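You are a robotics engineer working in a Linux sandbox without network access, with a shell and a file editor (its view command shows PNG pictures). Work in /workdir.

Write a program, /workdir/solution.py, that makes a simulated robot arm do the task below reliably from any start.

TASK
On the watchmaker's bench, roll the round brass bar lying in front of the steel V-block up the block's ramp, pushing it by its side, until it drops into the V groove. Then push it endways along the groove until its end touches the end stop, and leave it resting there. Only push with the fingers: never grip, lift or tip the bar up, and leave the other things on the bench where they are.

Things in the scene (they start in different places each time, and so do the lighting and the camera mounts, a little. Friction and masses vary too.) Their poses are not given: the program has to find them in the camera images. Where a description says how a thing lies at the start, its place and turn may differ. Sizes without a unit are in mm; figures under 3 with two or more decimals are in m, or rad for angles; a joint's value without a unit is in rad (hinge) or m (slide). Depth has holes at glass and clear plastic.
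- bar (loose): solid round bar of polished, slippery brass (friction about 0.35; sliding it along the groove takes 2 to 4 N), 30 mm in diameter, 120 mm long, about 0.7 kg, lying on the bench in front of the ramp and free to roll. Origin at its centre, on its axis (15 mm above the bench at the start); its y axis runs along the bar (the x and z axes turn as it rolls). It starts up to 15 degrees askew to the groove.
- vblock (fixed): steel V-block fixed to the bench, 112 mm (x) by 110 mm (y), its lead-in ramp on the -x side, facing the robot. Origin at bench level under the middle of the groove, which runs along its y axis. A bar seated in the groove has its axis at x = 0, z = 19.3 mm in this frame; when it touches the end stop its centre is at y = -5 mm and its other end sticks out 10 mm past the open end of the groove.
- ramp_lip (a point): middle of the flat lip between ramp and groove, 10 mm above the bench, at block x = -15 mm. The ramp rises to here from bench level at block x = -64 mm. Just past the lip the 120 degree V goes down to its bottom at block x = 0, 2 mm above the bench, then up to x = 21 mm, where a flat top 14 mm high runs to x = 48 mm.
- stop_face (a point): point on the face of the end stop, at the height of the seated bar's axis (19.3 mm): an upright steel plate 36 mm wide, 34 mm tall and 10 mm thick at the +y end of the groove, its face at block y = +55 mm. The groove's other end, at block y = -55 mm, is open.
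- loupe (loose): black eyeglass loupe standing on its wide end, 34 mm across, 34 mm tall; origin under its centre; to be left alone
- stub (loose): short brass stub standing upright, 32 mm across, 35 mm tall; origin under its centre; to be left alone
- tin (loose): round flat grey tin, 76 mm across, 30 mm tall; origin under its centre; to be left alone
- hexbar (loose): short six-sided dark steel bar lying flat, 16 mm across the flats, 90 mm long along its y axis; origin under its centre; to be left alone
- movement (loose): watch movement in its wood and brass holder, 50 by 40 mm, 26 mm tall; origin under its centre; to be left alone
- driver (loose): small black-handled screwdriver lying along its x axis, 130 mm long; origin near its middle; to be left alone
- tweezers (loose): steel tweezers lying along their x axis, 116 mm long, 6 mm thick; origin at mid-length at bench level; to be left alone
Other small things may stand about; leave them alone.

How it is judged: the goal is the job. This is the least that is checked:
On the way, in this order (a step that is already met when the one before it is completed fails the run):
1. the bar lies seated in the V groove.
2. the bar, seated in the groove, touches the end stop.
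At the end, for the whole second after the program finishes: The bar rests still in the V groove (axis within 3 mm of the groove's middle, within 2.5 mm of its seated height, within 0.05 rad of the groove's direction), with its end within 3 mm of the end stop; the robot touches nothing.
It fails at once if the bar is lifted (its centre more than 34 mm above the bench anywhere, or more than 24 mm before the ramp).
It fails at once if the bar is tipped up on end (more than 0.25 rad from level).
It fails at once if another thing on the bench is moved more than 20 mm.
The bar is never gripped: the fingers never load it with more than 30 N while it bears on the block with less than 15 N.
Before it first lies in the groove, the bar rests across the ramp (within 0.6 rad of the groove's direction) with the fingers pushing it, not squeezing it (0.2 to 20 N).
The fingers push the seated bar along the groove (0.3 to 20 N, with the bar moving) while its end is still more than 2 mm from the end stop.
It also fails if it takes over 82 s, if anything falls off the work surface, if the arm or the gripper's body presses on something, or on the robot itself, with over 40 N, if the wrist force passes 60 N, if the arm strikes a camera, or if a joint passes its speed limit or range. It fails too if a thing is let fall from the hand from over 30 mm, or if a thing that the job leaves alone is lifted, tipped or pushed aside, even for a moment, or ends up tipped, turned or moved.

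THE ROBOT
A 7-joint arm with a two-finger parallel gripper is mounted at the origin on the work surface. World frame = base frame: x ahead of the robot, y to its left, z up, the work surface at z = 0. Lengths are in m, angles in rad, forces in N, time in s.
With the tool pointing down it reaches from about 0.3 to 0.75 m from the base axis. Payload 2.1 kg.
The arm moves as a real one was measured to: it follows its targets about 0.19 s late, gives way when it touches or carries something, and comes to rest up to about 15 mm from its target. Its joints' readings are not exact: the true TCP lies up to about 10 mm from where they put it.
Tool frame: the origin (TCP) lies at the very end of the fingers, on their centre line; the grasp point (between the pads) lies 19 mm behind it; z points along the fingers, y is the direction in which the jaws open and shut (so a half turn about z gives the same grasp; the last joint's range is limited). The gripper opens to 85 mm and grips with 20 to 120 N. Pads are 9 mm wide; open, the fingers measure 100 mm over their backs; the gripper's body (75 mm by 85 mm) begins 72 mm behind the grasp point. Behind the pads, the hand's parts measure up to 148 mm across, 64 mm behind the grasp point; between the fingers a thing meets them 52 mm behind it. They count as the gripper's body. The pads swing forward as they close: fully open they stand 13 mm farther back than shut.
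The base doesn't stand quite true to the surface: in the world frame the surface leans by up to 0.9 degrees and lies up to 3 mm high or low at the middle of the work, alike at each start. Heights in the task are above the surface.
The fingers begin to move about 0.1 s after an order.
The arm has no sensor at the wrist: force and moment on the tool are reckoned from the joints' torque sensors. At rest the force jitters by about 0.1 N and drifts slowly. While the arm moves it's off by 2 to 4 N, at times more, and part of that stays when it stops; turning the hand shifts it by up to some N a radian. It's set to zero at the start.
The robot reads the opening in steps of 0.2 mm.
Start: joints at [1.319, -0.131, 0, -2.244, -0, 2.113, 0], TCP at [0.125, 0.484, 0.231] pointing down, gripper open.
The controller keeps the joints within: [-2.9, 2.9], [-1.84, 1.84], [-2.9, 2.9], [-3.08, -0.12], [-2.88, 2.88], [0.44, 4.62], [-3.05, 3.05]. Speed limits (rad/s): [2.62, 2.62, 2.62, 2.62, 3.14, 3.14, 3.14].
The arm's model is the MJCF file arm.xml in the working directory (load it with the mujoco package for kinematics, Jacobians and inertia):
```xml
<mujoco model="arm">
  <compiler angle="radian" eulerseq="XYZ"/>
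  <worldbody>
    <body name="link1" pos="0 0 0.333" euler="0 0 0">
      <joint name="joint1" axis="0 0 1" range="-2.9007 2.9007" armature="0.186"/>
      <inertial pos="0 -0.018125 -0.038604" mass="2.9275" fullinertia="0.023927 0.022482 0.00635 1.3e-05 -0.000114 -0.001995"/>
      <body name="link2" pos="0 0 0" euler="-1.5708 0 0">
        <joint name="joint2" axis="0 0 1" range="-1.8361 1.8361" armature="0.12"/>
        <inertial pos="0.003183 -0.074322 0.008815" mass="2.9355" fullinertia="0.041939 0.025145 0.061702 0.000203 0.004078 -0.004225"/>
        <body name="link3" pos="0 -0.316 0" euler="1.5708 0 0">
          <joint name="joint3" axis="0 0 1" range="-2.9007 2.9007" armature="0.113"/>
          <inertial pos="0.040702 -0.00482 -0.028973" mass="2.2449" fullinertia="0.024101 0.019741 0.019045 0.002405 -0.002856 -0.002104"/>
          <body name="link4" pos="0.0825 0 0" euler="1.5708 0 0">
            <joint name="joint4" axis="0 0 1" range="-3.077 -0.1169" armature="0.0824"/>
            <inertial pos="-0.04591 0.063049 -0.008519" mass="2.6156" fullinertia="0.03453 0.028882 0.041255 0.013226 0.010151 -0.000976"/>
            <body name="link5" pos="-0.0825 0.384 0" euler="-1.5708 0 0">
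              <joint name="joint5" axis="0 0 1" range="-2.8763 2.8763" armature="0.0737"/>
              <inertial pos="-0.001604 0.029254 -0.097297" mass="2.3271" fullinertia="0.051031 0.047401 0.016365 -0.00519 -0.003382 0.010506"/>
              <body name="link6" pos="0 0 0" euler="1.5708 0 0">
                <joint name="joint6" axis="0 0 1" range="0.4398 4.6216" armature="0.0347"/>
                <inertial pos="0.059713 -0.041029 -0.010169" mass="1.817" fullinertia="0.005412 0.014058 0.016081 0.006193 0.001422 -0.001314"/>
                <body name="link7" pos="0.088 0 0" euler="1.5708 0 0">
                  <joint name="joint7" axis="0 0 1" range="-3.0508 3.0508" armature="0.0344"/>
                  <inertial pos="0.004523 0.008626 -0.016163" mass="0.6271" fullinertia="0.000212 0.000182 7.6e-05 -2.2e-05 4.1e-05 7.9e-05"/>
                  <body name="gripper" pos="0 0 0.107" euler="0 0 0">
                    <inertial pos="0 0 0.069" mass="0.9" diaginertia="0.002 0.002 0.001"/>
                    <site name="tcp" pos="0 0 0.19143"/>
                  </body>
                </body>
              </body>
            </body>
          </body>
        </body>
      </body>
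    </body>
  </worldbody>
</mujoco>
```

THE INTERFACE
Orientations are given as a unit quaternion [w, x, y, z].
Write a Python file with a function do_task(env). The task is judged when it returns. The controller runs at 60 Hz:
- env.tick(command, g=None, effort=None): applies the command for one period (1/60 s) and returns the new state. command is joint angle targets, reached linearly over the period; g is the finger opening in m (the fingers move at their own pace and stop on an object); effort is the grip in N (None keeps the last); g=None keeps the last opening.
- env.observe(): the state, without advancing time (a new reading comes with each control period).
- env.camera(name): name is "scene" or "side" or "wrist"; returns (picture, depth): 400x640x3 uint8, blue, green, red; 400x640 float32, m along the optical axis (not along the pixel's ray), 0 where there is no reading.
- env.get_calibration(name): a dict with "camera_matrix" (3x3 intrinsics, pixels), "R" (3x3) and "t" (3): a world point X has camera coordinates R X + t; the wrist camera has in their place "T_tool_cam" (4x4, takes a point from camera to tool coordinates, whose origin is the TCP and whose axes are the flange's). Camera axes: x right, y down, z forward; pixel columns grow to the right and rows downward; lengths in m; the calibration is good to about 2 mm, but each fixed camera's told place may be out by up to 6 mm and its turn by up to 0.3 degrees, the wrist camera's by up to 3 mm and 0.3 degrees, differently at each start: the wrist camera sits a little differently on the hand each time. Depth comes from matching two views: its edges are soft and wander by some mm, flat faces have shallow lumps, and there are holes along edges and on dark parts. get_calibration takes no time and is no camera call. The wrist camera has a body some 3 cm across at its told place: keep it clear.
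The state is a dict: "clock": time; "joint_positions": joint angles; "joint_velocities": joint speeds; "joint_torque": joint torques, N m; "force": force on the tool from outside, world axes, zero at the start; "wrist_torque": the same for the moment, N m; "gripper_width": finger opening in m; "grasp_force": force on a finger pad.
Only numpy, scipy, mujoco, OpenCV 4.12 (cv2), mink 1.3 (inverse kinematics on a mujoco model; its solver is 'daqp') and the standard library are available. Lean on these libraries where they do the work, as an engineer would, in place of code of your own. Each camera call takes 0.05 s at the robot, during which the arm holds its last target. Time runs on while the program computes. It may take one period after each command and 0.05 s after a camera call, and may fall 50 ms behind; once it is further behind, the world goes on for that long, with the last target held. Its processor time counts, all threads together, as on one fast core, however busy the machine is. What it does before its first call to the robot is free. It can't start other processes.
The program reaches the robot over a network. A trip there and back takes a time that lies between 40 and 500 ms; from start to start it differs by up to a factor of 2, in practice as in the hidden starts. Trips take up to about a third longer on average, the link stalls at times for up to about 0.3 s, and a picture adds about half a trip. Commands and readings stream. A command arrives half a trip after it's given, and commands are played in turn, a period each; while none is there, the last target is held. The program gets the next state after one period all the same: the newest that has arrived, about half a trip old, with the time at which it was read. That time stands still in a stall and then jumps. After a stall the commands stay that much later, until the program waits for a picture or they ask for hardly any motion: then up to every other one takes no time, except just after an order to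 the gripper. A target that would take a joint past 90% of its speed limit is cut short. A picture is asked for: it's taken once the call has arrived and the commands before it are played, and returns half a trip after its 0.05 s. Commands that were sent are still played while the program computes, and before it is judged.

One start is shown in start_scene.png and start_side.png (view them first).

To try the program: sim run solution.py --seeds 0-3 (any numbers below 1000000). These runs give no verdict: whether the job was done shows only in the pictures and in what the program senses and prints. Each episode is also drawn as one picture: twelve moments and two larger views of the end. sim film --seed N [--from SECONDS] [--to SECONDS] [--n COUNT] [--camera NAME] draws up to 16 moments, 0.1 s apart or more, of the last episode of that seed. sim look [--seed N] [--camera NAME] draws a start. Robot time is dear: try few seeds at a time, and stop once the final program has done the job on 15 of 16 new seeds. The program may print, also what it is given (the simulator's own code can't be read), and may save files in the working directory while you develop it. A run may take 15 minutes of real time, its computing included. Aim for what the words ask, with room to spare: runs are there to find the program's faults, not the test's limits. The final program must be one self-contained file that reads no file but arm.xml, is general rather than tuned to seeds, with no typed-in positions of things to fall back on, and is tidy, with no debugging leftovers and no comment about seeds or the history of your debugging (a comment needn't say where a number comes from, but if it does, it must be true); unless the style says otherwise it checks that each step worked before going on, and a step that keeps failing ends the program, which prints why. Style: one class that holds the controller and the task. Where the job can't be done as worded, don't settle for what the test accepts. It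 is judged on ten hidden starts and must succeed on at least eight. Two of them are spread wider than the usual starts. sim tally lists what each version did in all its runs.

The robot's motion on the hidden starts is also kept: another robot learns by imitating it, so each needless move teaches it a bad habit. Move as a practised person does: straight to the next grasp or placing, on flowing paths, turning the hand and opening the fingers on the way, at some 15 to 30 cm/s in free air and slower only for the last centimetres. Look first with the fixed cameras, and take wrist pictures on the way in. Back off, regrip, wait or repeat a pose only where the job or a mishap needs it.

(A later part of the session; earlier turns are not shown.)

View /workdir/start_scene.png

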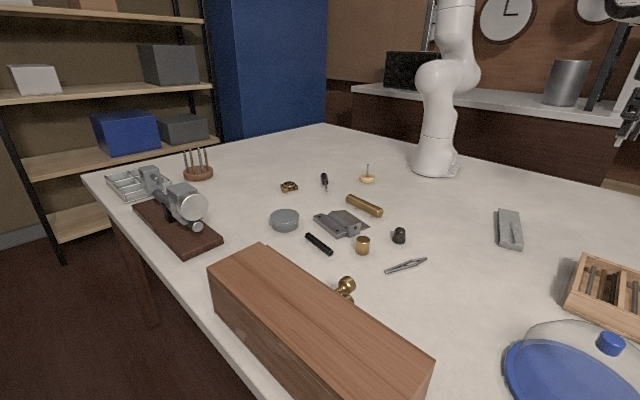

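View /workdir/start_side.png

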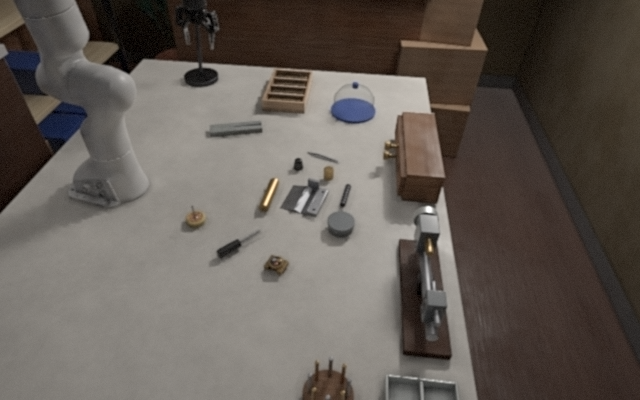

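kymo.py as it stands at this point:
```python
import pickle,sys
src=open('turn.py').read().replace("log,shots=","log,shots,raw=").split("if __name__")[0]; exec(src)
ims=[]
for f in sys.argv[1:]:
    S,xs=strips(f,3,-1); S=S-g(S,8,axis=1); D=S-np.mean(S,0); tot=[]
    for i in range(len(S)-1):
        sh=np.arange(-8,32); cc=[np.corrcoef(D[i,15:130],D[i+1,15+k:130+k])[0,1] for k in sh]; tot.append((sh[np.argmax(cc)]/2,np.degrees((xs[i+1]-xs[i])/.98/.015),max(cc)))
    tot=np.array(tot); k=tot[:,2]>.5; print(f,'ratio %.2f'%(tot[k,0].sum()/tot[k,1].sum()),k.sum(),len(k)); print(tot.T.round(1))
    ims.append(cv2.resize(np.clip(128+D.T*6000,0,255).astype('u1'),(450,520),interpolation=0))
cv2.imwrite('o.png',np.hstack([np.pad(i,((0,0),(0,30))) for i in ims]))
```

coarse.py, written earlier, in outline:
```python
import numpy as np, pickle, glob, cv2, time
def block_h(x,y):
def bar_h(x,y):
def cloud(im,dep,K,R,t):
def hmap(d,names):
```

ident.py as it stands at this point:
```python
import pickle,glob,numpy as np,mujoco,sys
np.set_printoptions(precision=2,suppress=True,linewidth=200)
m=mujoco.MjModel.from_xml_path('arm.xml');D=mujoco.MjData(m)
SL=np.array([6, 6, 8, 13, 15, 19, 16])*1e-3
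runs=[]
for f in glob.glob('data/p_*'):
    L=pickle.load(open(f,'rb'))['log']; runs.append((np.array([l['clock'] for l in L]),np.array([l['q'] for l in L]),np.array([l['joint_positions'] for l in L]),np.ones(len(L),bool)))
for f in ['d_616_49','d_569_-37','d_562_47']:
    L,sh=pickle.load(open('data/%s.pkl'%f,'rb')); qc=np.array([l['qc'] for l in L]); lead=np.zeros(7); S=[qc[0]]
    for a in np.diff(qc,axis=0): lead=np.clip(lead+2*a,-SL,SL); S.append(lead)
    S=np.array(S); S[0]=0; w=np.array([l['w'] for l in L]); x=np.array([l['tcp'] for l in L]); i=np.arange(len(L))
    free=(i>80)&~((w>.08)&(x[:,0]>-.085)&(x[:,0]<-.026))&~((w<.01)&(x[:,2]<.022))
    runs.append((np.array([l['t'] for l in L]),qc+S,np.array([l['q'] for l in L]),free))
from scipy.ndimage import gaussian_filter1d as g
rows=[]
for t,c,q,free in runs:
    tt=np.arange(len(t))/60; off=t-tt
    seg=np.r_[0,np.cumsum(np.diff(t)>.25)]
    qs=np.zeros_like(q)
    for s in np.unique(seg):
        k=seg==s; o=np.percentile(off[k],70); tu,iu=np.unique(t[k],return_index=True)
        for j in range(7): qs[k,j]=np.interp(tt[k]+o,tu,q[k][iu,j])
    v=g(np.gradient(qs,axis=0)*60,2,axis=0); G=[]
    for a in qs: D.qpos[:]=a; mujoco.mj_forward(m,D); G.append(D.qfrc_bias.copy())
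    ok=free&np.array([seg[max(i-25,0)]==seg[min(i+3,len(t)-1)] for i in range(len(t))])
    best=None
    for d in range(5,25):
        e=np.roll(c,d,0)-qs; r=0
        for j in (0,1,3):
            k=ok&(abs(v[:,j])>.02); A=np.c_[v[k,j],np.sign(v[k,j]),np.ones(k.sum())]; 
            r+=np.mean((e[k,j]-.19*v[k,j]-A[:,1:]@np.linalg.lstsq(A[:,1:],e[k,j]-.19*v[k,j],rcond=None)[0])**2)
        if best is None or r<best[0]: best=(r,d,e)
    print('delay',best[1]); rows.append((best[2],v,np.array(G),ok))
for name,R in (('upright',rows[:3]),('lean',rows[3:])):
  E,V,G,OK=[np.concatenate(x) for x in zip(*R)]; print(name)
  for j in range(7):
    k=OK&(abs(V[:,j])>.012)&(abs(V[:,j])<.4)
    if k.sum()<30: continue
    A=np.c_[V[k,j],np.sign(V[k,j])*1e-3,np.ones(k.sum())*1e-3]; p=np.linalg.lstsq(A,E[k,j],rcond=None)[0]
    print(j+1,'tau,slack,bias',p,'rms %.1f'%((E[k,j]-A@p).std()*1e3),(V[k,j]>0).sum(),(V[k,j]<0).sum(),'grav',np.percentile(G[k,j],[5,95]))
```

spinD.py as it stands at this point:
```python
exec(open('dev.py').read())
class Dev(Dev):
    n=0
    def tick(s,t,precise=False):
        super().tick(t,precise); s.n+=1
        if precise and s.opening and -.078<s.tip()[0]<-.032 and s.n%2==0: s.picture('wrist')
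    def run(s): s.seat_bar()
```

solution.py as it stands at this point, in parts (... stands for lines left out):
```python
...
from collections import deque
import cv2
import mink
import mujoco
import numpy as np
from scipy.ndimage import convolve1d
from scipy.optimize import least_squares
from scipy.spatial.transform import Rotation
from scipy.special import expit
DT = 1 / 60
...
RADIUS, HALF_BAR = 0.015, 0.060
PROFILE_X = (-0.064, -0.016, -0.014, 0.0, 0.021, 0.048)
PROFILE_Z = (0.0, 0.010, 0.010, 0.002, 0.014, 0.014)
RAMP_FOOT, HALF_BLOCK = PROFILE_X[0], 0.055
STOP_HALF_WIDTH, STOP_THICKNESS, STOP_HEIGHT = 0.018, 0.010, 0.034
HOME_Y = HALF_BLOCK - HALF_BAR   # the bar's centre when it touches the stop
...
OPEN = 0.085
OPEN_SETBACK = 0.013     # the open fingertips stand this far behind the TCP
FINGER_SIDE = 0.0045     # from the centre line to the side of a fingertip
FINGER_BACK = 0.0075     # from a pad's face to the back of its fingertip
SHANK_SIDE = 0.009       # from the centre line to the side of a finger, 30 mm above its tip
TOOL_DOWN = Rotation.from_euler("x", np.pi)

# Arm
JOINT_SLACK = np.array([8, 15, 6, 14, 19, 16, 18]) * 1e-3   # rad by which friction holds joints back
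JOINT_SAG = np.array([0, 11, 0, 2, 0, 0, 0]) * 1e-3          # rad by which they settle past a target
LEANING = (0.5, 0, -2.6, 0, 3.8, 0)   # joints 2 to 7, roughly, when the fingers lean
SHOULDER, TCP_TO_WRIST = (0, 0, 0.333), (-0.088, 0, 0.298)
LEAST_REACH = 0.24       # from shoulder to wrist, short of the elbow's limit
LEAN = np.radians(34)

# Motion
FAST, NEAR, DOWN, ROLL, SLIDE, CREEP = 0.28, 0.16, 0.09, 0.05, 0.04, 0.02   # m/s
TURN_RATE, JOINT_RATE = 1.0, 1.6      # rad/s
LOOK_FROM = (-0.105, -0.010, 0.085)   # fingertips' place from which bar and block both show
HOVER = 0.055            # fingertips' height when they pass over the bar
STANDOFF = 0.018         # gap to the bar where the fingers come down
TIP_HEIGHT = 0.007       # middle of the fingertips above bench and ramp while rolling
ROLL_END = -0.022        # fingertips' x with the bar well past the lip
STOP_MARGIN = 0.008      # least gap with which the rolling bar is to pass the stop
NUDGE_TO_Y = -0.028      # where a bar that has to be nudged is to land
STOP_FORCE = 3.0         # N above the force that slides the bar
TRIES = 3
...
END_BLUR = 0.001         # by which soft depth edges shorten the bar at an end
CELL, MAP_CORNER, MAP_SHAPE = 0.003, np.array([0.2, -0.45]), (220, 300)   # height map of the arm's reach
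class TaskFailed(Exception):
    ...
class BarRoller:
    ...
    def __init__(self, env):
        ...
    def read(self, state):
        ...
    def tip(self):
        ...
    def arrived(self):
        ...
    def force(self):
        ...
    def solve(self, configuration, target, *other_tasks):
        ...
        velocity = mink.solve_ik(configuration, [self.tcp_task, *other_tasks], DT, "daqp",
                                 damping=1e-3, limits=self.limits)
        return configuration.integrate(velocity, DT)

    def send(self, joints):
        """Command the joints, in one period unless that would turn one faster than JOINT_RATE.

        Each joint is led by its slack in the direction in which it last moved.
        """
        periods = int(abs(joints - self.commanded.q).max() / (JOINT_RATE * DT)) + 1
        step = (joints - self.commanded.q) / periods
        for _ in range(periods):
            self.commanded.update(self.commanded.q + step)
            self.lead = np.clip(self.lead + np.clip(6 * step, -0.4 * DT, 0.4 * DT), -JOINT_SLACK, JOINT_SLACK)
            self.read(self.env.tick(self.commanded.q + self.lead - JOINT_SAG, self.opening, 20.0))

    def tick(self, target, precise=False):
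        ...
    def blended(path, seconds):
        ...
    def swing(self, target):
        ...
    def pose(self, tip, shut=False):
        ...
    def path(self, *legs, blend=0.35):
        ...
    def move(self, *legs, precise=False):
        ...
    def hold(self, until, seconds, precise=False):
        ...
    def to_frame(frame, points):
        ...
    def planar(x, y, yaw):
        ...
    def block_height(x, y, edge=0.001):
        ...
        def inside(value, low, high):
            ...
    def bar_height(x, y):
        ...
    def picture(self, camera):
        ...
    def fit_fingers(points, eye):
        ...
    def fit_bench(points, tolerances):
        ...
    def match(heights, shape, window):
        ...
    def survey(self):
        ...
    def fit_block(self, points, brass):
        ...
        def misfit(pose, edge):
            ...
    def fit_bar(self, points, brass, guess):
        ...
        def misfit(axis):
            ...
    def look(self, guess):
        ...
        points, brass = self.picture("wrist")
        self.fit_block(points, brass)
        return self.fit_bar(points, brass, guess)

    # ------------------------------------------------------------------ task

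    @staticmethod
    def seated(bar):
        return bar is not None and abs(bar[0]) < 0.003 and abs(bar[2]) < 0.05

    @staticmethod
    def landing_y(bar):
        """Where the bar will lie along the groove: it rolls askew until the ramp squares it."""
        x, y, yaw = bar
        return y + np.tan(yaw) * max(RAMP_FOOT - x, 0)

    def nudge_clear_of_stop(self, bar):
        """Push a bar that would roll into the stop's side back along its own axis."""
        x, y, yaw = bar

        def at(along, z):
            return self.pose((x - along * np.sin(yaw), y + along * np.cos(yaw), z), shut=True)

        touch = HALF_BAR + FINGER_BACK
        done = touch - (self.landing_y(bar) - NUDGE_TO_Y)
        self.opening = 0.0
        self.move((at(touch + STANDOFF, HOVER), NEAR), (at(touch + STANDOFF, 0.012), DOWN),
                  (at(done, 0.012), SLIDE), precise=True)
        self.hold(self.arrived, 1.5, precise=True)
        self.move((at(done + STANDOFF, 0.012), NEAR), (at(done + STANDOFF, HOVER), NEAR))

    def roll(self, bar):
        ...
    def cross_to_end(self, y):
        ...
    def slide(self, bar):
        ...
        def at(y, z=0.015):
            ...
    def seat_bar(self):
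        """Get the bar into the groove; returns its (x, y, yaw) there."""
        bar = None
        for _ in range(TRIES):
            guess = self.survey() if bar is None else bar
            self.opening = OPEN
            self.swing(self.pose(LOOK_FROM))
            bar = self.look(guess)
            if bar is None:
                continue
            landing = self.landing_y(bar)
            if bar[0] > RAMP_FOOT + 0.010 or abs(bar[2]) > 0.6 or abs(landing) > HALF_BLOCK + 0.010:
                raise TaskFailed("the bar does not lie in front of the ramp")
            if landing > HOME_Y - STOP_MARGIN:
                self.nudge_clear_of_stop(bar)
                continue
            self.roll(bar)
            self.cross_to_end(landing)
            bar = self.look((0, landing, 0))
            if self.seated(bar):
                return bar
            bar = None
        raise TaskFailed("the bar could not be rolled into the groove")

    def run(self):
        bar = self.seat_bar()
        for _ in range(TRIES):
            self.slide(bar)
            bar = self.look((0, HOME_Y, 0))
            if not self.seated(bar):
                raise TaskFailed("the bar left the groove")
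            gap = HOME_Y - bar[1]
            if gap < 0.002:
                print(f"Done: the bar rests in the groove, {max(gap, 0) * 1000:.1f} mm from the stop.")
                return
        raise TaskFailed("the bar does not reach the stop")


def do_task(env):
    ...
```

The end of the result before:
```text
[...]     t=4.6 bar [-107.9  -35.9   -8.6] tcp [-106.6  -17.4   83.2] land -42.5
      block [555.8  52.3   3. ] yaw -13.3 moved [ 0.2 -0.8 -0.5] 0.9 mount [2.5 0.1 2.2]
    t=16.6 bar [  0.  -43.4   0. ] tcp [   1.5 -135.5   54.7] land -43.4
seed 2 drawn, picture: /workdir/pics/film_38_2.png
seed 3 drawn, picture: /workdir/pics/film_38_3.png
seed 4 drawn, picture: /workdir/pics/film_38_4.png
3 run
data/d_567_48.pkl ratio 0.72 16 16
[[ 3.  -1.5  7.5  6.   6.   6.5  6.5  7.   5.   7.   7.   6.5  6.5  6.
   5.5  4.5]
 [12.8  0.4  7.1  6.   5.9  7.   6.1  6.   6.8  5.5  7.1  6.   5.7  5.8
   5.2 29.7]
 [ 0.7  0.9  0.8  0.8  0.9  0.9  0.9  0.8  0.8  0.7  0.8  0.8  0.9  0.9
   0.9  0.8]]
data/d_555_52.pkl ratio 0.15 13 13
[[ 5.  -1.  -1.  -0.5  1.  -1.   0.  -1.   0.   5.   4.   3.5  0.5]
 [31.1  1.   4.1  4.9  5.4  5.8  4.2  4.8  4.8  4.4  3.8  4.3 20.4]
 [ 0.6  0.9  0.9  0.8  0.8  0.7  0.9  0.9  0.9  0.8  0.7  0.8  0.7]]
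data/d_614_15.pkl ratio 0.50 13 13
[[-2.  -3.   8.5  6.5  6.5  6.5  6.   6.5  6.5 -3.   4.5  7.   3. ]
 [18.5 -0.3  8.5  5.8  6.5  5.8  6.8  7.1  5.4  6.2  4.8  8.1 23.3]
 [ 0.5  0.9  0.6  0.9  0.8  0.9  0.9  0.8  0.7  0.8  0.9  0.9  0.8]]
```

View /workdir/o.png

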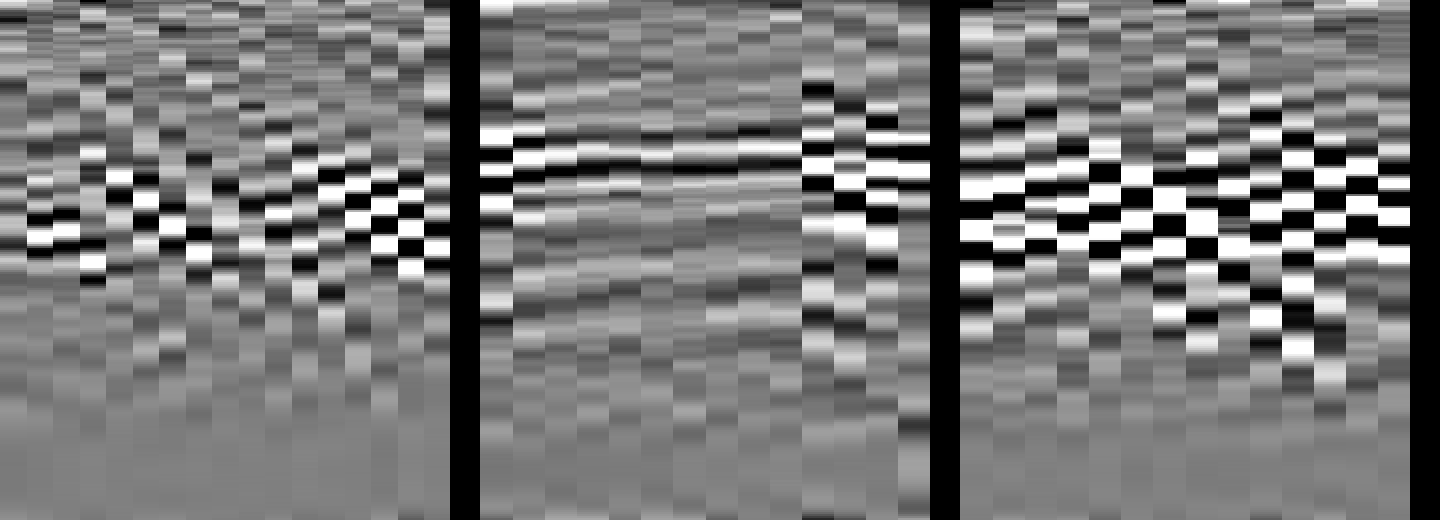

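```bash
cd /workdir; python - <<'E'
import pickle,numpy as np
np.set_printoptions(precision=1,suppress=True,linewidth=200)
exec(open('solution.py').read())
for f in ('d_555_52','d_567_48','d_614_15'):
    log,sh,raw=pickle.load(open('data/%s.pkl'%f,'rb'))
    print(f)
    for s in sh[3:-1:2]:
        l=log[s[6]-1]; print(l['tcp']*1e3,'h %.1f'%(1e3*(l['tcp'][2]-np.interp(l['tcp'][0],PROFILE_X,PROFILE_Z))),l['f'],'lean %.1f'%np.degrees(np.arccos(-s[3][:3,2]@s[4][:3,2])))
E
sed "s/^class Dev(Dev)/LEAN=np.radians(38)\nclass Dev(Dev)/" spinD.py > spinE.py; sim run spinE.py --seeds 4 | grep -v -e block; python kymo.py $(ls -t data/d_* | head -1)
```

```text
d_555_52
[-77.2 -45.8   3.3] h 3.3 [-4.3  7.1 -1.1] lean 33.4
[-48.1 -45.8   9.6] h 6.3 [-3.9  6.7 -2. ] lean 33.6
[-46.4 -45.9   9.4] h 5.7 [-3.9  6.5 -1.6] lean 33.5
[-43.6 -46.1   9.6] h 5.4 [-4.3  6.4 -1.2] lean 33.5
[-40.9 -46.3   9.8] h 5.0 [-4.9  6.5 -1.1] lean 33.4
[-38.5 -46.4   9.8] h 4.5 [-4.1  6.9 -1.7] lean 33.3
[-36.2 -46.1  10. ] h 4.2 [-4.4  6.7 -1.2] lean 33.2
d_567_48
[-77.4 -40.    6.1] h 6.1 [-7.7 -1.7  0.7] lean 33.0
[-55.5 -38.4   8.8] h 7.0 [-7.1 -2.2  0.6] lean 33.0
[-53.3 -38.3   8.9] h 6.7 [-6.6 -2.4  0.1] lean 33.0
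[-50.3 -38.1   9.4] h 6.6 [-7.1 -2.4  0.7] lean 33.0
[-46.9 -38.   10. ] h 6.4 [-6.6 -2.8 -0. ] lean 33.0
[-43.5 -37.8  10.5] h 6.3 [-6.5 -3.1  0.4] lean 33.0
[-40.2 -37.6  11.1] h 6.1 [-6.  -3.   0.3] lean 33.0
[-37.2 -37.6  11.5] h 5.9 [-6.7 -3.5  0.8] lean 33.0
[-34.3 -37.6  12. ] h 5.8 [-5.9 -2.9 -0.2] lean 33.6
d_614_15
[-77.2 -42.5   4.9] h 4.9 [-5.6 -2.7  0.5] lean 32.9
[-52.8 -42.3   8.5] h 6.2 [-5.2 -1.5 -0.3] lean 32.9
[-50.2 -42.4   8.9] h 6.0 [-5.1 -1.6 -0.5] lean 32.9
[-47.1 -42.5   9.4] h 5.9 [-5.6 -1.7 -0.5] lean 32.9
[-43.8 -42.5  10. ] h 5.8 [-5.5 -1.7 -0.8] lean 32.9
[-40.5 -42.6  10.5] h 5.7 [-5.5 -1.7 -1.3] lean 32.9
[-37.6 -42.6  11.1] h 5.6 [-5.6 -1.8 -1.3] lean 32.9
seed 4: ran (16.37 s, 0.29 s of it while the program computed)
  peaks (forces smoothed over 0.04 s; joint_speed as a share of its limit): {'wrist_N': 9.95, 'joint_speed': 0.33}
  printed:
    t=4.6 bar [-107.8  -35.5   -8.8] tcp [-105.9  -17.5   83.6] land -42.3
    t=14.9 bar [ -0.  -44.4   0. ] tcp [   1.3 -134.9   53.9] land -44.4
      height [ 8.7 11.5 13.2  9.6  4.3  3.5  3.5  3.5  3.5  3.5] y [-37.7 -36.6 -36.8 -40.6 -46.1 -46.3 -46.3 -46.3 -46.3 -46.3]
      Fx [-2.  -0.5  0.  -1.6 -3.5 -7.7 -7.7 -7.7 -7.7 -7.7] Fz [-0.2 -0.4  0.  -0.5 -0.5  3.7  3.7  3.7  3.7  3.7] q [ 0.3  0.5 -0.  -2.8  0.4  3.9  0.1]
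seed 4 drawn, picture: /workdir/pics/film_39_4.png
1 run
data/d_555_53.pkl ratio 0.34 8 9
[[-4.  -2.   0.   5.   4.5  5.   5.   5.5  0. ]
 [25.8 -0.4  0.4  5.4  5.9  5.5  5.6  7.3 55.1]
 [ 0.8  0.9  1.   0.9  0.9  0.7  0.7  0.5  0.5]]
```

```bash
cd /workdir; sed -i 's/LEAN = np.radians(34)/LEAN = np.radians(36)/' solution.py; rm data/d_*; sim run dev.py --seeds 4-11 | grep -v drawn | sed 's/peaks (.*)//'; ls data/d_*
```

```text
seed 4: ran (17.49 s, 0.38 s of it while the program computed)
  : {'wrist_N': 10.51, 'joint_speed': 0.33}
  printed:
      block [555.7  53.8   3.5] yaw -14.0 moved [4.9 5.7 3.5] 1.0 mount [2.5 0.1 2.1]
    t=4.6 bar [-107.9  -35.7   -8.7] tcp [-106.3  -17.4   83.4] land -42.4
      block [555.8  52.5   3.1] yaw -13.5 moved [ 0.4 -1.2 -0.3] 0.5 mount [2.5 0.1 2.1]
    t=10.7 bar [  0.  -39.9   0.1] tcp [   1.8 -134.8   54.3] land -39.9
      block [555.   52.2   2.9] yaw -13.5 moved [-0.7 -0.5 -0.2] -0.0 mount [2.5 0.1 2.1]
    t=16.0 bar [ 0.5 -5.9  0.3] tcp [  2.6 -94.3  53.4] land -5.9
    Done: the bar rests in the groove, 0.9 mm from the stop.
      height [ 8.3 11.3 13.7 12.   4.7  3.8  5.5  7.1  8.6  9.7] y [-37.  -35.6 -35.3 -38.4 -45.3 -45.6 -45.1 -44.3 -44.1 -44.9]
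      Fx [-2.4 -0.8  0.  -2.  -4.1 -6.  -5.2 -5.2 -4.  -2.5] Fz [-0.1 -0.2  0.   0.4 -0.4 -0.6 -0.5 -0.8 -0.8 -1.1] q [ 0.3  0.5 -0.1 -2.7  0.5  3.8  0.1]
seed 5: ran (17.28 s, 0.37 s of it while the program computed)
  : {'wrist_N': 7.57, 'joint_speed': 0.23}
  printed:
      block [662.8  65.5   5.4] yaw -7.5 moved [4.7 7.5 5.4] -2.5 mount [ 1.4 -0.5  2.2]
    t=4.3 bar [-123.8  -35.6  -12.6] tcp [-104.4  -28.6   82.8] land -48.9
      block [662.5  65.6   4.6] yaw -7.3 moved [-0.3  0.1 -0.7] 0.3 mount [ 1.4 -0.5  2.2]
    t=10.7 bar [ -0.2 -53.3   2.2] tcp [  10.3 -134.2   67.9] land -53.3
      block [661.4  63.9   4.2] yaw -7.1 moved [-0.9 -1.8 -0.4] 0.1 mount [ 1.4 -0.5  2.2]
    t=15.8 bar [ 0.4 -5.6  0.3] tcp [  4.2 -92.6  55.4] land -5.6
    Done: the bar rests in the groove, 0.6 mm from the stop.
      height [8.8 8.7 8.3 6.8 6.5 5.2 6.1 6.3 6.4 6.9] y [-44.1 -45.5 -47.  -49.5 -49.4 -46.9 -47.6 -48.3 -48.8 -49.1]
      Fx [ 1.7  1.   0.   0.  -2.2 -2.3 -2.4 -1.6 -1.1  1.3] Fz [0.7 0.3 0.  0.2 0.7 0.5 0.7 0.8 1.1 0.9] q [ 0.2  0.6 -0.  -2.4  0.4  3.6 -0.1]
seed 6: ran (16.87 s, 0.38 s of it while the program computed)
  : {'wrist_N': 10.2, 'joint_speed': 0.39}
  printed:
      block [563.5 -80.9   6.6] yaw -4.2 moved [1.9 1.7 6.6] 0.8 mount [ 3.6 -0.6 -1.4]
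    t=4.8 bar [-96.8 -28.7  -4.7] tcp [-114.   -12.    72.4] land -31.4
      block [562.5 -82.5   4.7] yaw -3.6 moved [-0.9 -1.6 -1.9] 0.6 mount [ 3.6 -0.6 -1.4]
    t=10.3 bar [ -0.1 -33.2  -0.4] tcp [  -2.8 -116.4   54.7] land -33.2
      block [563.1 -83.    5.2] yaw -3.8 moved [ 0.6 -0.5  0.4] -0.2 mount [ 3.6 -0.6 -1.4]
    t=15.4 bar [ 0.  -5.3 -0. ] tcp [  9.1 -96.   61.6] land -5.3
    Done: the bar rests in the groove, 0.3 mm from the stop.
      height [ 5.6  7.3 10.  11.   7.2  5.1  5.8  6.3  6.9  7. ] y [-31.4 -31.6 -32.1 -32.  -31.  -30.2 -29.9 -29.8 -30.  -30.7]
      Fx [-0.9 -1.2  0.  -0.5 -3.3 -3.4 -3.6 -3.7 -3.6 -1.1] Fz [0.5 0.2 0.  1.2 2.6 2.4 2.2 1.8 1.9 0.9] q [-0.3  0.5  0.  -2.6 -0.2  3.7  0. ]
seed 7: ran (17.79 s, 0.36 s of it while the program computed)
  : {'wrist_N': 9.86, 'joint_speed': 0.37}
  printed:
      block [605.2 182.3   4. ] yaw -9.4 moved [7.4 2.1 4. ] 0.6 mount [ 3.3  0.9 -0.8]
    t=4.7 bar [-116.3  -25.     9.9] tcp [-108.8  -16.3   81.6] land -15.9
      block [605.4 181.6   3. ] yaw -9.0 moved [ 0.3 -0.7 -1. ] 0.4 mount [ 3.3  0.9 -0.8]
    t=11.3 bar [  0.3 -21.5   0.2] tcp [   3.  -102.2   57.1] land -21.5
      block [605.6 182.    3.1] yaw -8.6 moved [0.2 0.4 0.1] 0.4 mount [ 3.3  0.9 -0.8]
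    t=16.2 bar [ 0.2 -5.8 -0.1] tcp [  5.  -93.8  56.5] land -5.8
    Done: the bar rests in the groove, 0.8 mm from the stop.
      height [7.6 7.3 6.8 6.4 5.2 5.7 7.  7.2 7.3 7.8] y [-21.8 -22.7 -24.1 -23.4 -17.9 -13.6 -11.4 -10.3 -10.2 -11.9]
      Fx [ 0.5  0.5  0.  -0.3 -1.5 -2.8 -2.1 -2.1 -2.2  0.5] Fz [-0.1 -0.1  0.   0.4 -0.  -0.8 -0.5 -0.7 -1.5 -1.8] q [ 0.7  0.6 -0.1 -2.3  1.1  3.6 -0.3]
seed 8: ran (16.67 s, 0.39 s of it while the program computed)
  : {'wrist_N': 11.0, 'joint_speed': 0.26}
  printed:
      block [584.  181.    4.9] yaw 8.8 moved [-0.5  5.7  4.9] -1.2 mount [ 4.1  1.2 -0.8]
    t=4.2 bar [-99.7 -33.5  -3.3] tcp [-112.2  -26.8   74. ] land -35.5
      block [584.7 179.8   4.1] yaw 9.5 moved [ 0.5 -1.3 -0.8] 0.6 mount [ 4.1  1.2 -0.8]
    t=10.0 bar [ -0.4 -39.9  -0.1] tcp [   6.9 -121.1   66. ] land -39.9
      block [584.3 179.    3.8] yaw 9.3 moved [-0.5 -0.8 -0.2] -0.2 mount [ 4.1  1.2 -0.8]
    t=15.2 bar [ 0.5 -4.9  0.1] tcp [  4.9 -91.4  55.7] land -4.9
    Done: the bar rests in the groove, 0.0 mm from the stop.
      height [6.9 6.7 7.4 7.7 7.6 5.4 6.5 6.7 6.6 7.1] y [-35.1 -35.2 -35.2 -35.5 -36.  -36.1 -36.1 -36.1 -35.9 -35.2]
      Fx [-0.4 -0.   0.  -0.1 -0.8 -3.7 -4.3 -3.5 -3.9 -0.5] Fz [ 0.4 -0.4  0.  -0.5 -0.4  0.4  0.6  1.4  1.4  0.7] q [ 0.3  0.5 -0.  -2.5  0.2  3.7 -0. ]
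seed 9: ran (18.34 s, 0.29 s of it while the program computed)
  : {'wrist_N': 11.29, 'joint_speed': 0.4}
  printed:
      block [548.9 -80.3   4.3] yaw 9.2 moved [ 5.2 -1.7  4.3] -0.8 mount [ 3.5 -1.2  0.3]
    t=5.2 bar [-105.1  -22.6   11.8] tcp [-110.9  -15.    81.3] land -14.0
      block [547.2 -81.4   3.3] yaw 8.7 moved [-1.9 -0.9 -1. ] -0.4 mount [ 3.5 -1.2  0.3]
    t=11.9 bar [  0.4 -17.3   0.3] tcp [  -1.3 -102.4   53.8] land -17.3
      block [546.5 -80.2   2. ] yaw 9.0 moved [-0.5  1.4 -1.2] 0.3 mount [ 3.5 -1.2  0.3]
    t=16.9 bar [ 0.1 -5.4  0.1] tcp [ -0.2 -97.5  54.8] land -5.4
    Done: the bar rests in the groove, 0.4 mm from the stop.
      height [6.6 7.  7.4 7.2 7.1 6.  7.  6.9 6.6 6.9] y [-17.2 -15.3 -14.  -12.6 -11.7 -13.1 -13.9 -14.1 -13.8 -13.4]
      Fx [-0.5 -0.1  0.  -0.7 -2.2 -5.1 -4.2 -3.1 -3.5 -1.1] Fz [-0.4  0.1  0.  -0.5 -0.3  0.5  0.8 -0.2  1.6  0.5] q [-0.5  0.5  0.1 -2.6 -0.6  3.7  0. ]
seed 10: ran (18.31 s, 0.35 s of it while the program computed)
  : {'wrist_N': 9.76, 'joint_speed': 0.23}
  printed:
      block [659.1  13.3   5.7] yaw -12.0 moved [7.5 1.2 5.7] -2.0 mount [4.6 1.9 1.6]
    t=4.8 bar [-110.1  -39.2   10.4] tcp [-107.6  -21.4   82.4] land -30.8
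      block [659.2  11.5   4.5] yaw -11.1 moved [ 0.5 -1.8 -1.2] 0.9 mount [4.6 1.9 1.6]
    t=11.4 bar [ -0.1 -38.5  -0.3] tcp [   8.8 -113.6   68. ] land -38.5
      block [659.   11.7   4.5] yaw -11.1 moved [-0.3  0.2  0. ] -0.0 mount [4.6 1.9 1.6]
    t=16.8 bar [ 0.3 -5.7 -0.2] tcp [  4.1 -95.8  55.2] land -5.7
    Done: the bar rests in the groove, 0.7 mm from the stop.
      height [7.1 7.1 7.3 7.4 6.7 6.2 7.1 6.9 6.7 7.1] y [-36.6 -34.3 -33.2 -31.3 -29.9 -30.1 -30.2 -30.4 -30.6 -30.7]
      Fx [ 2.   1.1  0.   0.6 -2.  -1.6 -2.2 -2.  -2.2  1. ] Fz [-0.9  0.7  0.  -0.8  0.6  0.8  0.6  1.1  0.7 -0.2] q [ 0.1  0.6 -0.  -2.4  0.4  3.6 -0.1]
seed 11: ran (17.98 s, 0.37 s of it while the program computed)
  : {'wrist_N': 9.49, 'joint_speed': 0.25}
  printed:
      block [622.7 -35.    5.1] yaw -15.5 moved [8.4 7.9 5.1] -0.5 mount [ 5.5 -0.7  1.1]
    t=5.0 bar [-120.8  -25.   -10.1] tcp [-109.1  -23.2   83.7] land -35.2
      block [621.9 -36.3   4.5] yaw -15.0 moved [-0.4 -1.4 -0.6] 0.5 mount [ 5.5 -0.7  1.1]
    t=11.4 bar [ -0.1 -39.1   0. ] tcp [   9.6 -118.8   66.1] land -39.1
      block [621.1 -37.3   4.4] yaw -15.0 moved [-0.6 -1.2 -0.2] -0.0 mount [ 5.5 -0.7  1.1]
    t=16.5 bar [ 0.5 -4.8  0.2] tcp [  6.7 -96.6  56.8] land -4.8
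    Done: the bar rests in the groove, 0.0 mm from the stop.
      height [8.  8.4 8.6 7.7 6.7 5.9 6.8 6.6 6.4 7. ] y [-31.7 -32.7 -33.8 -35.3 -36.9 -35.9 -35.1 -33.6 -33.2 -34. ]
      Fx [-1.1 -0.7  0.  -1.7 -2.9 -4.  -4.5 -4.4 -4.  -1.3] Fz [1.1 1.2 0.  0.7 1.8 0.7 0.3 0.8 1.4 0.9] q [ 0.   0.5 -0.  -2.5  0.3  3.7 -0. ]
8 run
data/d_546_-80.pkl
data/d_554_52.pkl
data/d_563_-83.pkl
data/d_584_178.pkl
data/d_605_181.pkl
data/d_621_-37.pkl
data/d_658_11.pkl
data/d_661_63.pkl
```

```bash
cd /workdir; cat > ident3.py <<'E'
import pickle,glob,numpy as np
from scipy.optimize import least_squares
from scipy.ndimage import gaussian_filter1d as g
np.set_printoptions(precision=3,suppress=True,linewidth=200)
R=[]
for f in sorted(glob.glob('data/d_*')):
    log,sh,raw=pickle.load(open(f,'rb'))
    t,c,q=[np.array([r[i] for r in raw]) for i in range(3)]
    T={l['t']:l for l in log}; 
    # descent and flat part of the roll; crossing
    i0=next(i for i in range(len(t)) if t[i]>=log[sh[2][6]]['t'])
    i1=next(i for i in range(i0+70,len(t)) if t[i] in T and T[t[i]]['tcp'][0]>-.088)
    R.append((t[i0:i1],c[i0:i1],q[i0:i1],c[i0-1]))
    P=[]
    for s in (sh[2],sh[3]):
        pass
def sim(t,c,q,c0,p,d):
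    tau,sl,b=p; n=len(t); tt=np.arange(n)/60; out=np.zeros_like(q); x=q[0].copy()
    u=np.stack([np.interp(tt-d,tt,c[:,j],left=c0[j]) for j in range(7)],1)
    for i in range(n): e=u[i]-x-b; x=x+(e-np.clip(e,-sl,sl))/tau/60; out[i]=x
    o=np.percentile(t-tt,70); return np.stack([np.interp(t-o,tt,out[:,j]) for j in range(7)],1)
p0=np.r_[[.15]*7,np.array([8,15,6,14,19,16,18])*1e-3,0,-.011,0,-.002,0,0,0,[.33]*len(R)]
res=lambda p:np.concatenate([(sim(*r,p[:21].reshape(3,7),d)-r[2]).ravel() for r,d in zip(R,p[21:])]+[(p-p0)*.01])
r=least_squares(res,p0,loss='soft_l1',f_scale=.002,x_scale=np.r_[np.repeat([.1,.01,.01],7),[.1]*len(R)],max_nfev=20)
print(r.x[:7],r.x[7:14]*1e3,r.x[14:21]*1e3,r.x[21:],sep='\n'); print(r.fun[:-len(p0)].reshape(-1,7).std(0)*1e3)
E
python ident3.py
cat > clr.py <<'E'
import pickle,glob,numpy as np,cv2
from coarse import cloud
exec(open('solution.py').read())
cal=pickle.load(open(glob.glob('data/g_*')[0],'rb'))['wrist_cal']; ims=[]
for f in sorted(glob.glob('data/d_*')):
    log,sh,raw=pickle.load(open(f,'rb')); o=np.zeros((450,300),'u1')
    for s in sh[2:4][::-1]:
        T=np.linalg.inv(sh[4][4])@s[3]@cal['T_tool_cam']; X,_=cloud(*s[5],cal['camera_matrix'],T[:3,:3].T,-T[:3,:3].T@T[:3,3]); X=X[(X[:,2]>.006)&(X[:,2]<.037)]
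        ij=((X[:,:2]+[.2,.28])*1e3).astype(int); k=(ij>=0).all(1)&(ij<[300,450]).all(1); o[449-ij[k,1],ij[k,0]]=X[k,2]/.04*255
    o=cv2.applyColorMap(o,cv2.COLORMAP_TURBO); o[449-130]=255; o[449-180]=128; o[:,200]=128; ims.append(o)
cv2.imwrite('o.png',np.vstack([np.hstack(ims[:4]),np.hstack(ims[4:8])]))
E
python clr.py
```

View /workdir/o.png

```text
[0.137 0.153 0.11  0.133 0.098 0.105 0.116]
[10.302 24.028  7.763  6.999 22.422 19.351 20.122]
[  5.81  -20.484   0.639   4.352   4.025   8.398   0.772]
[0.441 0.368 0.329 0.315 0.479 0.363 0.458 0.313]
[3.29  4.453 2.303 4.627 3.425 3.738 5.666]
```

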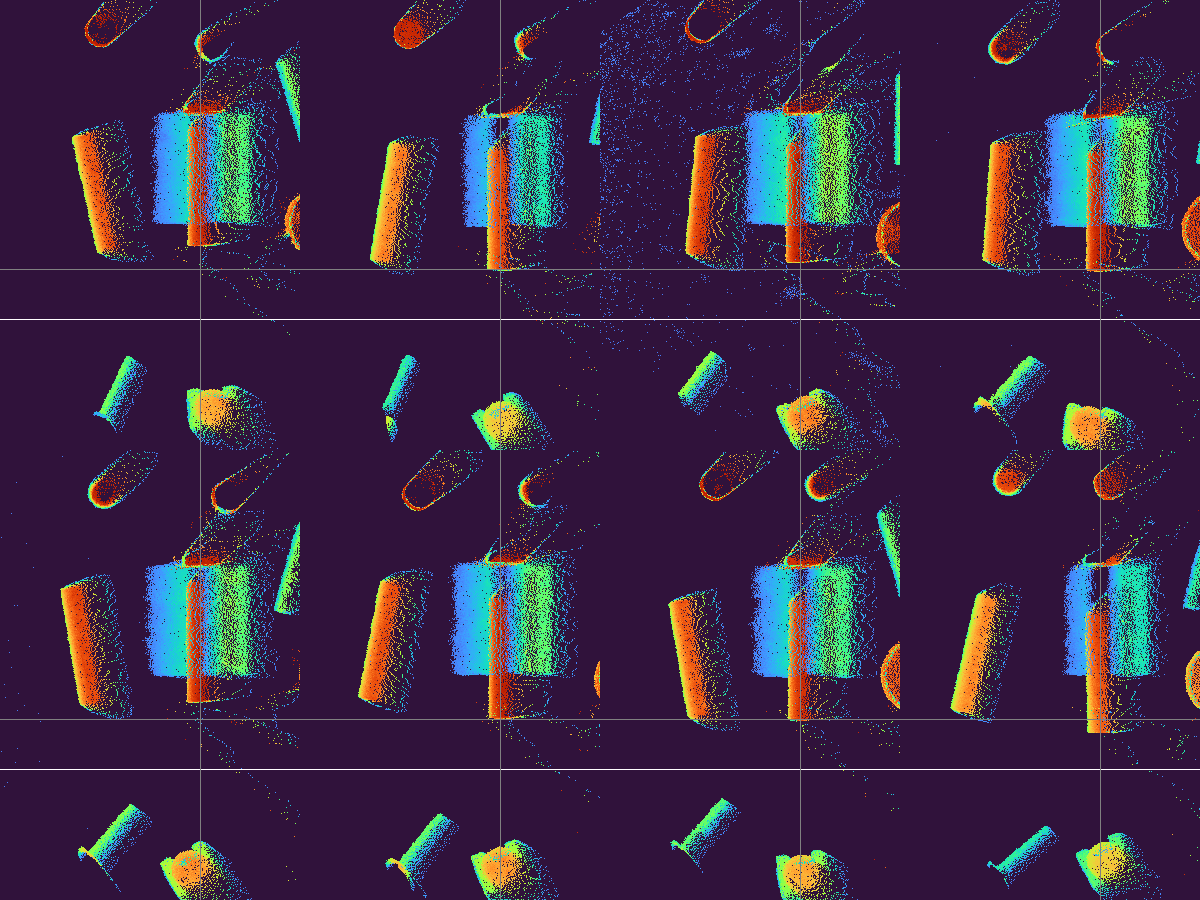

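```bash
cd /workdir; python - <<'E'
import re
s=open('solution.py').read()
s=s.replace("LEANING = (","JOINT_LAG = np.array([25, 50, 15, 35, 0, 5, 10]) * 1e-3     # s by which they trail the quickest\nLEANING = (")
s=s.replace("self.read(self.env.tick(self.commanded.q + self.lead - JOINT_SAG, self.opening, 20.0))","command = self.commanded.q + self.lead + JOINT_LAG * step / DT - JOINT_SAG\n            self.read(self.env.tick(command, self.opening, 20.0))")
s=s.replace("Each joint is led by its slack in the direction in which it last moved.","Each joint is led by its lag, and by its slack in the direction in which it last moved.")
a=s.index("    def nudge_clear"); b=s.index("    def roll(")
s=s[:a]+'''    def nudge(self, bar):
        """Shift, along its own axis, a bar that would roll into the stop or off the open end."""
        x, y, yaw = bar
        excess = self.landing_y(bar) - np.mean(SAFE_LANDING)

        def at(along, z):
            along *= np.sign(excess)
            return self.pose((x - along * np.sin(yaw), y + along * np.cos(yaw), z), shut=True)

        touch = HALF_BAR + FINGER_BACK
        done = touch - abs(excess)
        self.opening = 0.0
        self.move((at(touch + STANDOFF, HOVER), NEAR), (at(touch + STANDOFF, 0.014), DOWN),
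                  (at(done, 0.014), SLIDE), precise=True)
        self.move((at(done + STANDOFF, 0.014), NEAR), (at(done + STANDOFF, HOVER), NEAR))

'''+s[b:]
s=s.replace("""            if landing > HOME_Y - STOP_MARGIN:
                self.nudge_clear_of_stop(bar)""","""            if not SAFE_LANDING[0] < landing < SAFE_LANDING[1]:
                self.nudge(bar)""")
s=re.sub(r"STOP_MARGIN = .*\nNUDGE_TO_Y = .*\n","SAFE_LANDING = (-0.049, -0.013)   # the bar's y with which it stays on the block and clears the stop\n",s)
s=s.replace("abs(landing) > HALF_BLOCK + 0.010","abs(landing) > HALF_BLOCK + 0.030")
s=s.replace('''    def seated(bar):
        return bar is not None and abs(bar[0]) < 0.003 and abs(bar[2]) < 0.05
''','''    def in_groove(bar):
        return bar is not None and abs(bar[0]) < 0.008 and abs(bar[2]) < 0.15
''').replace("self.seated(","self.in_groove(")
s=s.replace("            if gap < 0.002:","            if gap < 0.002 and abs(bar[0]) < 0.002 and abs(bar[2]) < 0.03:").replace("the bar does not reach the stop","the bar does not come to lie squarely against the stop")
open('solution.py','w').write(s)
E
sim run dev.py --seeds 4 | grep -v drawn;  sim run dev.py --seeds 6 | grep -v drawn
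cat > n1.py <<'E'
exec(open('dev.py').read())
SAFE_LANDING=(-.045,-.018)
E
cat > n2.py <<'E'
exec(open('dev.py').read())
SAFE_LANDING=(-.066,-.052)
E
sim run n1.py --seeds 9 | grep -v -e drawn -e block; sim run n1.py --seeds 5 | grep -v -e drawn -e block;  sim run n2.py --seeds 3 | grep -v -e block
```

```text
seed 4: ran (16.85 s, 0.48 s of it while the program computed)
  peaks (forces smoothed over 0.04 s; joint_speed as a share of its limit): {'wrist_N': 9.28, 'joint_speed': 0.36}
  printed:
      block [555.7  53.7   3.5] yaw -14.1 moved [4.9 5.7 3.5] 0.9 mount [2.5 0.1 2.1]
    t=4.6 bar [-107.9  -35.9   -8.6] tcp [-106.3  -17.5   83.4] land -42.6
      block [555.7  52.6   3. ] yaw -13.1 moved [ 0.2 -1.1 -0.5] 0.9 mount [2.5 0.1 2.1]
    t=10.5 bar [ -0.3 -42.1  -0.2] tcp [  -1.  -135.9   53.1] land -42.1
      block [554.9  52.    2.8] yaw -13.6 moved [-0.6 -0.8 -0.2] -0.5 mount [2.5 0.1 2.1]
    t=15.4 bar [ 0.4 -5.9  0.4] tcp [  1.9 -95.   52.7] land -5.9
    Done: the bar rests in the groove, 0.9 mm from the stop.
      height [ 8.8 11.7 14.   8.1  3.9  4.   6.   7.5  9.2 10.5] y [-34.7 -33.5 -33.4 -41.1 -46.3 -45.7 -44.6 -43.7 -43.6 -44.4]
      Fx [-0.7  0.2  0.  -0.4 -3.4 -4.6 -3.7 -3.3 -3.3 -1.1] Fz [-0.1 -0.2  0.   0.3 -0.8 -1.4 -1.4 -0.6 -0.8 -1.4] q [ 0.3  0.5 -0.1 -2.7  0.5  3.8  0.1]
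1 run
seed 6: ran (16.12 s, 0.32 s of it while the program computed)
  peaks (forces smoothed over 0.04 s; joint_speed as a share of its limit): {'wrist_N': 8.13, 'joint_speed': 0.41}
  printed:
      block [563.4 -80.5   6.4] yaw -4.6 moved [1.7 2.2 6.4] 0.4 mount [ 3.6 -0.6 -1.7]
    t=4.6 bar [-96.4 -29.4  -4.4] tcp [-113.8  -13.3   72.4] land -31.9
      block [562.9 -81.7   4.5] yaw -4.3 moved [-0.5 -1.2 -1.9] 0.3 mount [ 3.6 -0.6 -1.7]
    t=10.0 bar [  0.2 -30.8   0.4] tcp [  -2.6 -117.6   54.7] land -30.8
      block [563.2 -82.8   5.2] yaw -3.6 moved [ 0.5 -1.1  0.7] 0.7 mount [ 3.6 -0.6 -1.7]
    t=14.6 bar [ 0.1 -5.2 -0.2] tcp [  6.6 -94.7  59.8] land -5.2
    Done: the bar rests in the groove, 0.2 mm from the stop.
      height [6.4 7.5 9.4 9.1 7.9 5.8 6.2 6.4 6.5 5.9] y [-32.3 -32.9 -33.  -32.2 -32.1 -31.3 -31.  -30.8 -30.6 -30.4]
      Fx [ 1.1 -0.5  0.   0.7 -2.3 -2.8 -2.  -2.1 -2.1 -0.5] Fz [1.1 0.3 0.  0.3 1.6 2.  2.2 1.6 2.  1.3] q [-0.3  0.5  0.  -2.6 -0.2  3.7  0. ]
1 run
seed 9: ran (24.92 s, 0.37 s of it while the program computed)
  peaks (forces smoothed over 0.04 s; joint_speed as a share of its limit): {'wrist_N': 8.66, 'joint_speed': 0.48}
  printed:
    t=5.2 bar [-105.2  -22.5   11.6] tcp [-110.8  -15.1   81.1] land -14.0
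    t=11.4 bar [-93.  -40.8  15.9] tcp [-109.6  -12.9   79.7] land -32.6
    t=18.1 bar [  0.2 -31.7  -0. ] tcp [   2.  -114.5   56.8] land -31.7
    t=23.4 bar [ 0.2 -5.2 -0.1] tcp [ -1.8 -97.1  54. ] land -5.2
    Done: the bar rests in the groove, 0.2 mm from the stop.
1 run
seed 5: ran (21.34 s, 0.38 s of it while the program computed)
  peaks (forces smoothed over 0.04 s; joint_speed as a share of its limit): {'wrist_N': 7.47, 'joint_speed': 0.3}
  printed:
    t=4.3 bar [-123.6  -35.1  -12.3] tcp [-103.2  -28.    81.8] land -48.1
    t=9.2 bar [-113.7  -18.3  -15.5] tcp [-97.4  -4.6  94. ] land -32.1
    t=15.5 bar [  0.1 -29.3   0.1] tcp [  11.9 -118.9   67.8] land -29.3
    t=19.9 bar [ 0.4 -5.7  0.3] tcp [  3.7 -93.   55.2] land -5.7
    Done: the bar rests in the groove, 0.7 mm from the stop.
1 run
seed 3: ran (21.64 s, 0.37 s of it while the program computed)
  peaks (forces smoothed over 0.04 s; joint_speed as a share of its limit): {'wrist_N': 6.84, 'joint_speed': 0.28}
  printed:
    t=4.5 bar [-122.4  -33.5   -9.7] tcp [-118.   -12.5   73.1] land -43.6
    t=9.1 bar [-116.4  -51.1   -4.2] tcp [-104.   -16.8   84.4] land -55.0
    t=15.2 bar [ -0.4 -56.4   1.5] tcp [  -3.8 -141.8   53.8] land -56.4
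    t=20.2 bar [ 0.5 -5.3  0.1] tcp [  7.1 -92.6  57.7] land -5.3
    Done: the bar rests in the groove, 0.3 mm from the stop.
seed 3 drawn, picture: /workdir/pics/film_52_3.png
1 run
```

```bash
cd /workdir; python - <<'E'
import pickle,glob,os,numpy as np
np.set_printoptions(precision=2,suppress=True,linewidth=220)
f=sorted(glob.glob('data/d_55[45]_5*'),key=os.path.getmtime)[-1]
log,sh,raw=pickle.load(open(f,'rb'))
for i in range(sh[2][6]+10,sh[3][6]-110,6):
    l=log[i]; print('%.2f'%l['t'],(l['tgt']*1e3).round(),(l['tcp']*1e3).round(),(l['trim']*1e3).round(1),l['qc'],((l['q']-log[max(i-28,0)]['qc'])*1e3).round())
E
```

```text
4.88 [-112.  -15.   80.] [-106.  -17.   83.] [0. 0. 0.] [ 0.58  0.14 -0.   -2.85  1.02  3.67 -0.21] [ -4.  -1. -10.  -1. -11.  -2.  11.]
4.97 [-120.  -19.   72.] [-106.  -17.   83.] [0. 0. 0.] [ 0.58  0.14 -0.   -2.87  1.02  3.64 -0.21] [ -4.  -1. -10.  -1. -11.  -2.  11.]
5.07 [-131.  -24.   62.] [-106.  -17.   83.] [0. 0. 0.] [ 0.57  0.13 -0.01 -2.88  1.01  3.59 -0.22] [ -4.  -1. -10.  -1. -11.  -2.  11.]
5.17 [-142.  -30.   51.] [-106.  -18.   83.] [0. 0. 0.] [ 0.56  0.12 -0.01 -2.9   0.99  3.55 -0.21] [ -4.  -1. -10.  -1. -10.  -2.  11.]
5.28 [-151.  -34.   41.] [-110.  -20.   79.] [0. 0. 0.] [ 0.53  0.13 -0.   -2.92  0.92  3.54 -0.16] [ -5.  -0. -10.  -5. -10. -12.   8.]
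5.42 [-154.  -36.   32.] [-122.  -24.   67.] [0. 0. 0.] [ 0.48  0.19  0.03 -2.96  0.76  3.64 -0.  ] [ -7.   3.  -9. -11.  -9. -33.  -1.]
5.57 [-152.  -36.   23.] [-136.  -31.   52.] [0. 0. 0.] [ 0.45  0.29  0.06 -2.97  0.65  3.8   0.12] [-15.   9.  -7. -14. -15. -50.   0.]
5.72 [-151.  -36.   15.] [-150.  -42.   37.] [0. 0. 0.] [ 0.44  0.4   0.07 -2.97  0.61  3.94  0.19] [-41.  25.   4. -37. -87. -22.  61.]
5.82 [-147.  -36.   12.] [-156.  -48.   30.] [0. 0. 0.] [ 0.44  0.45  0.07 -2.96  0.6   4.01  0.21] [ -61.   51.   21.  -50. -158.   54.  135.]
5.91 [-143.  -36.   11.] [-158.  -49.   25.] [0. 0. 0.] [ 0.43  0.46  0.06 -2.95  0.59  4.01  0.21] [ -51.   71.   22.  -43. -135.  106.  121.]
6.02 [-138.  -37.   10.] [-161.  -48.   19.] [0. 0. 0.] [ 0.42  0.46  0.05 -2.94  0.58  4.    0.2 ] [-14.  57.   5. -23. -42.  73.  40.]
6.11 [-134.  -37.   10.] [-159.  -44.   16.] [0.8 1.  0.1] [ 0.42  0.46  0.05 -2.92  0.57  3.99  0.19] [  2.  10.  -6. -13.  -3.   9.  -4.]
6.21 [-130.  -38.    9.] [-153.  -39.   14.] [1.4 1.9 0.3] [ 0.41  0.46  0.04 -2.91  0.57  3.98  0.18] [  4. -21.  -9.  -9.   1. -26. -13.]
6.29 [-125.  -39.    9.] [-150.  -38.   10.] [1.5 2.2 0.3] [ 0.41  0.46  0.03 -2.9   0.56  3.97  0.17] [  3. -22.  -4.  -5.   3. -37. -19.]
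6.42 [-120.  -39.    9.] [-145.  -36.    5.] [1.6 2.3 0.8] [ 0.4   0.46  0.03 -2.89  0.55  3.96  0.17] [ -1.  -3.  -1.   6.  -1. -31. -12.]
6.51 [-115.  -40.    8.] [-138.  -35.    5.] [1.6 2.2 1.5] [ 0.4   0.45  0.02 -2.88  0.54  3.95  0.16] [ -1.   0.   0.   9.  -0. -23.  -7.]
6.61 [-110.  -40.    8.] [-131.  -35.    7.] [1.6 1.8 2. ] [ 0.39  0.45  0.02 -2.87  0.54  3.94  0.15] [ -3.   1.   1.   7.  -3. -12.  -3.]
6.69 [-105.  -41.    8.] [-127.  -35.    8.] [1.5 1.3 2.2] [ 0.38  0.45  0.01 -2.86  0.53  3.93  0.14] [-3.  1.  3.  4. -2. -7. -0.]
6.81 [-100.  -41.    8.] [-120.  -35.    9.] [1.5 0.7 2.3] [ 0.38  0.45  0.   -2.86  0.52  3.93  0.14] [-3.  1.  2.  5. -3. -3. -0.]
6.91 [-95. -42.   7.] [-113.  -34.   11.] [ 1.4 -0.   2.2] [ 0.37  0.46 -0.   -2.85  0.51  3.92  0.13] [-3.  3.  2.  9. -3.  4.  2.]
7.02 [-90. -42.   7.] [-105.  -33.   13.] [ 1.3 -1.   1.6] [ 0.36  0.46 -0.01 -2.84  0.5   3.91  0.13] [-3.  4.  1. 14. -4.  8.  2.]
7.11 [-85. -42.   7.] [-99. -33.  14.] [ 1.1 -2.2  0.7] [ 0.35  0.47 -0.01 -2.83  0.48  3.91  0.13] [-3.  3.  1. 16. -2.  8.  1.]
7.21 [-80. -43.   7.] [-94. -35.  14.] [ 1.  -3.3 -0.3] [ 0.34  0.47 -0.02 -2.81  0.47  3.9   0.12] [-4.  3.  1. 16. -2.  6.  0.]
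7.32 [-75. -43.   7.] [-91. -37.  12.] [ 0.9 -4.1 -1.2] [ 0.33  0.47 -0.02 -2.8   0.46  3.9   0.12] [-5.  1.  1. 12. -4. -1. -1.]
7.42 [-70. -43.   8.] [-90. -40.   9.] [ 0.8 -4.7 -1.7] [ 0.33  0.48 -0.03 -2.79  0.46  3.89  0.12] [-4.  1.  2.  6. -4. -6. -1.]
7.51 [-65. -43.   8.] [-88. -43.   7.] [ 0.8 -4.8 -1.8] [ 0.32  0.48 -0.03 -2.78  0.45  3.88  0.11] [-3. -0.  3.  1. -3. -7.  0.]
7.61 [-60. -43.   9.] [-85. -45.   5.] [ 0.8 -4.6 -1.6] [ 0.32  0.48 -0.04 -2.77  0.45  3.87  0.1 ] [-3. -0.  3. -1. -2. -7.  0.]
7.68 [-55. -43.   9.] [-81. -46.   5.] [ 0.9 -4.2 -1.3] [ 0.32  0.47 -0.04 -2.76  0.45  3.85  0.1 ] [-1. -1.  4. -5. -0. -6.  1.]
7.81 [-50. -43.  10.] [-77. -47.   3.] [ 0.8 -3.6 -0.8] [ 0.32  0.47 -0.05 -2.75  0.45  3.84  0.09] [-2. -2.  5. -6. -3. -8. -0.]
7.92 [-45. -43.  11.] [-76. -46.   3.] [ 0.8 -3.  -0.1] [ 0.32  0.47 -0.05 -2.73  0.45  3.83  0.08] [  0.  -3.   7. -14.  -3.  -2.   2.]
8.00 [-40. -43.  11.] [-73. -46.   3.] [ 0.8 -2.5  0.5] [ 0.32  0.47 -0.06 -2.72  0.46  3.81  0.08] [  3.  -3.   9. -21.  -1.   4.   5.]
8.12 [-35. -43.  12.] [-66. -45.   5.] [ 0.7 -2.   1.1] [ 0.32  0.47 -0.06 -2.71  0.46  3.8   0.07] [  4.  -2.   7. -16.  -1.   4.   5.]
```

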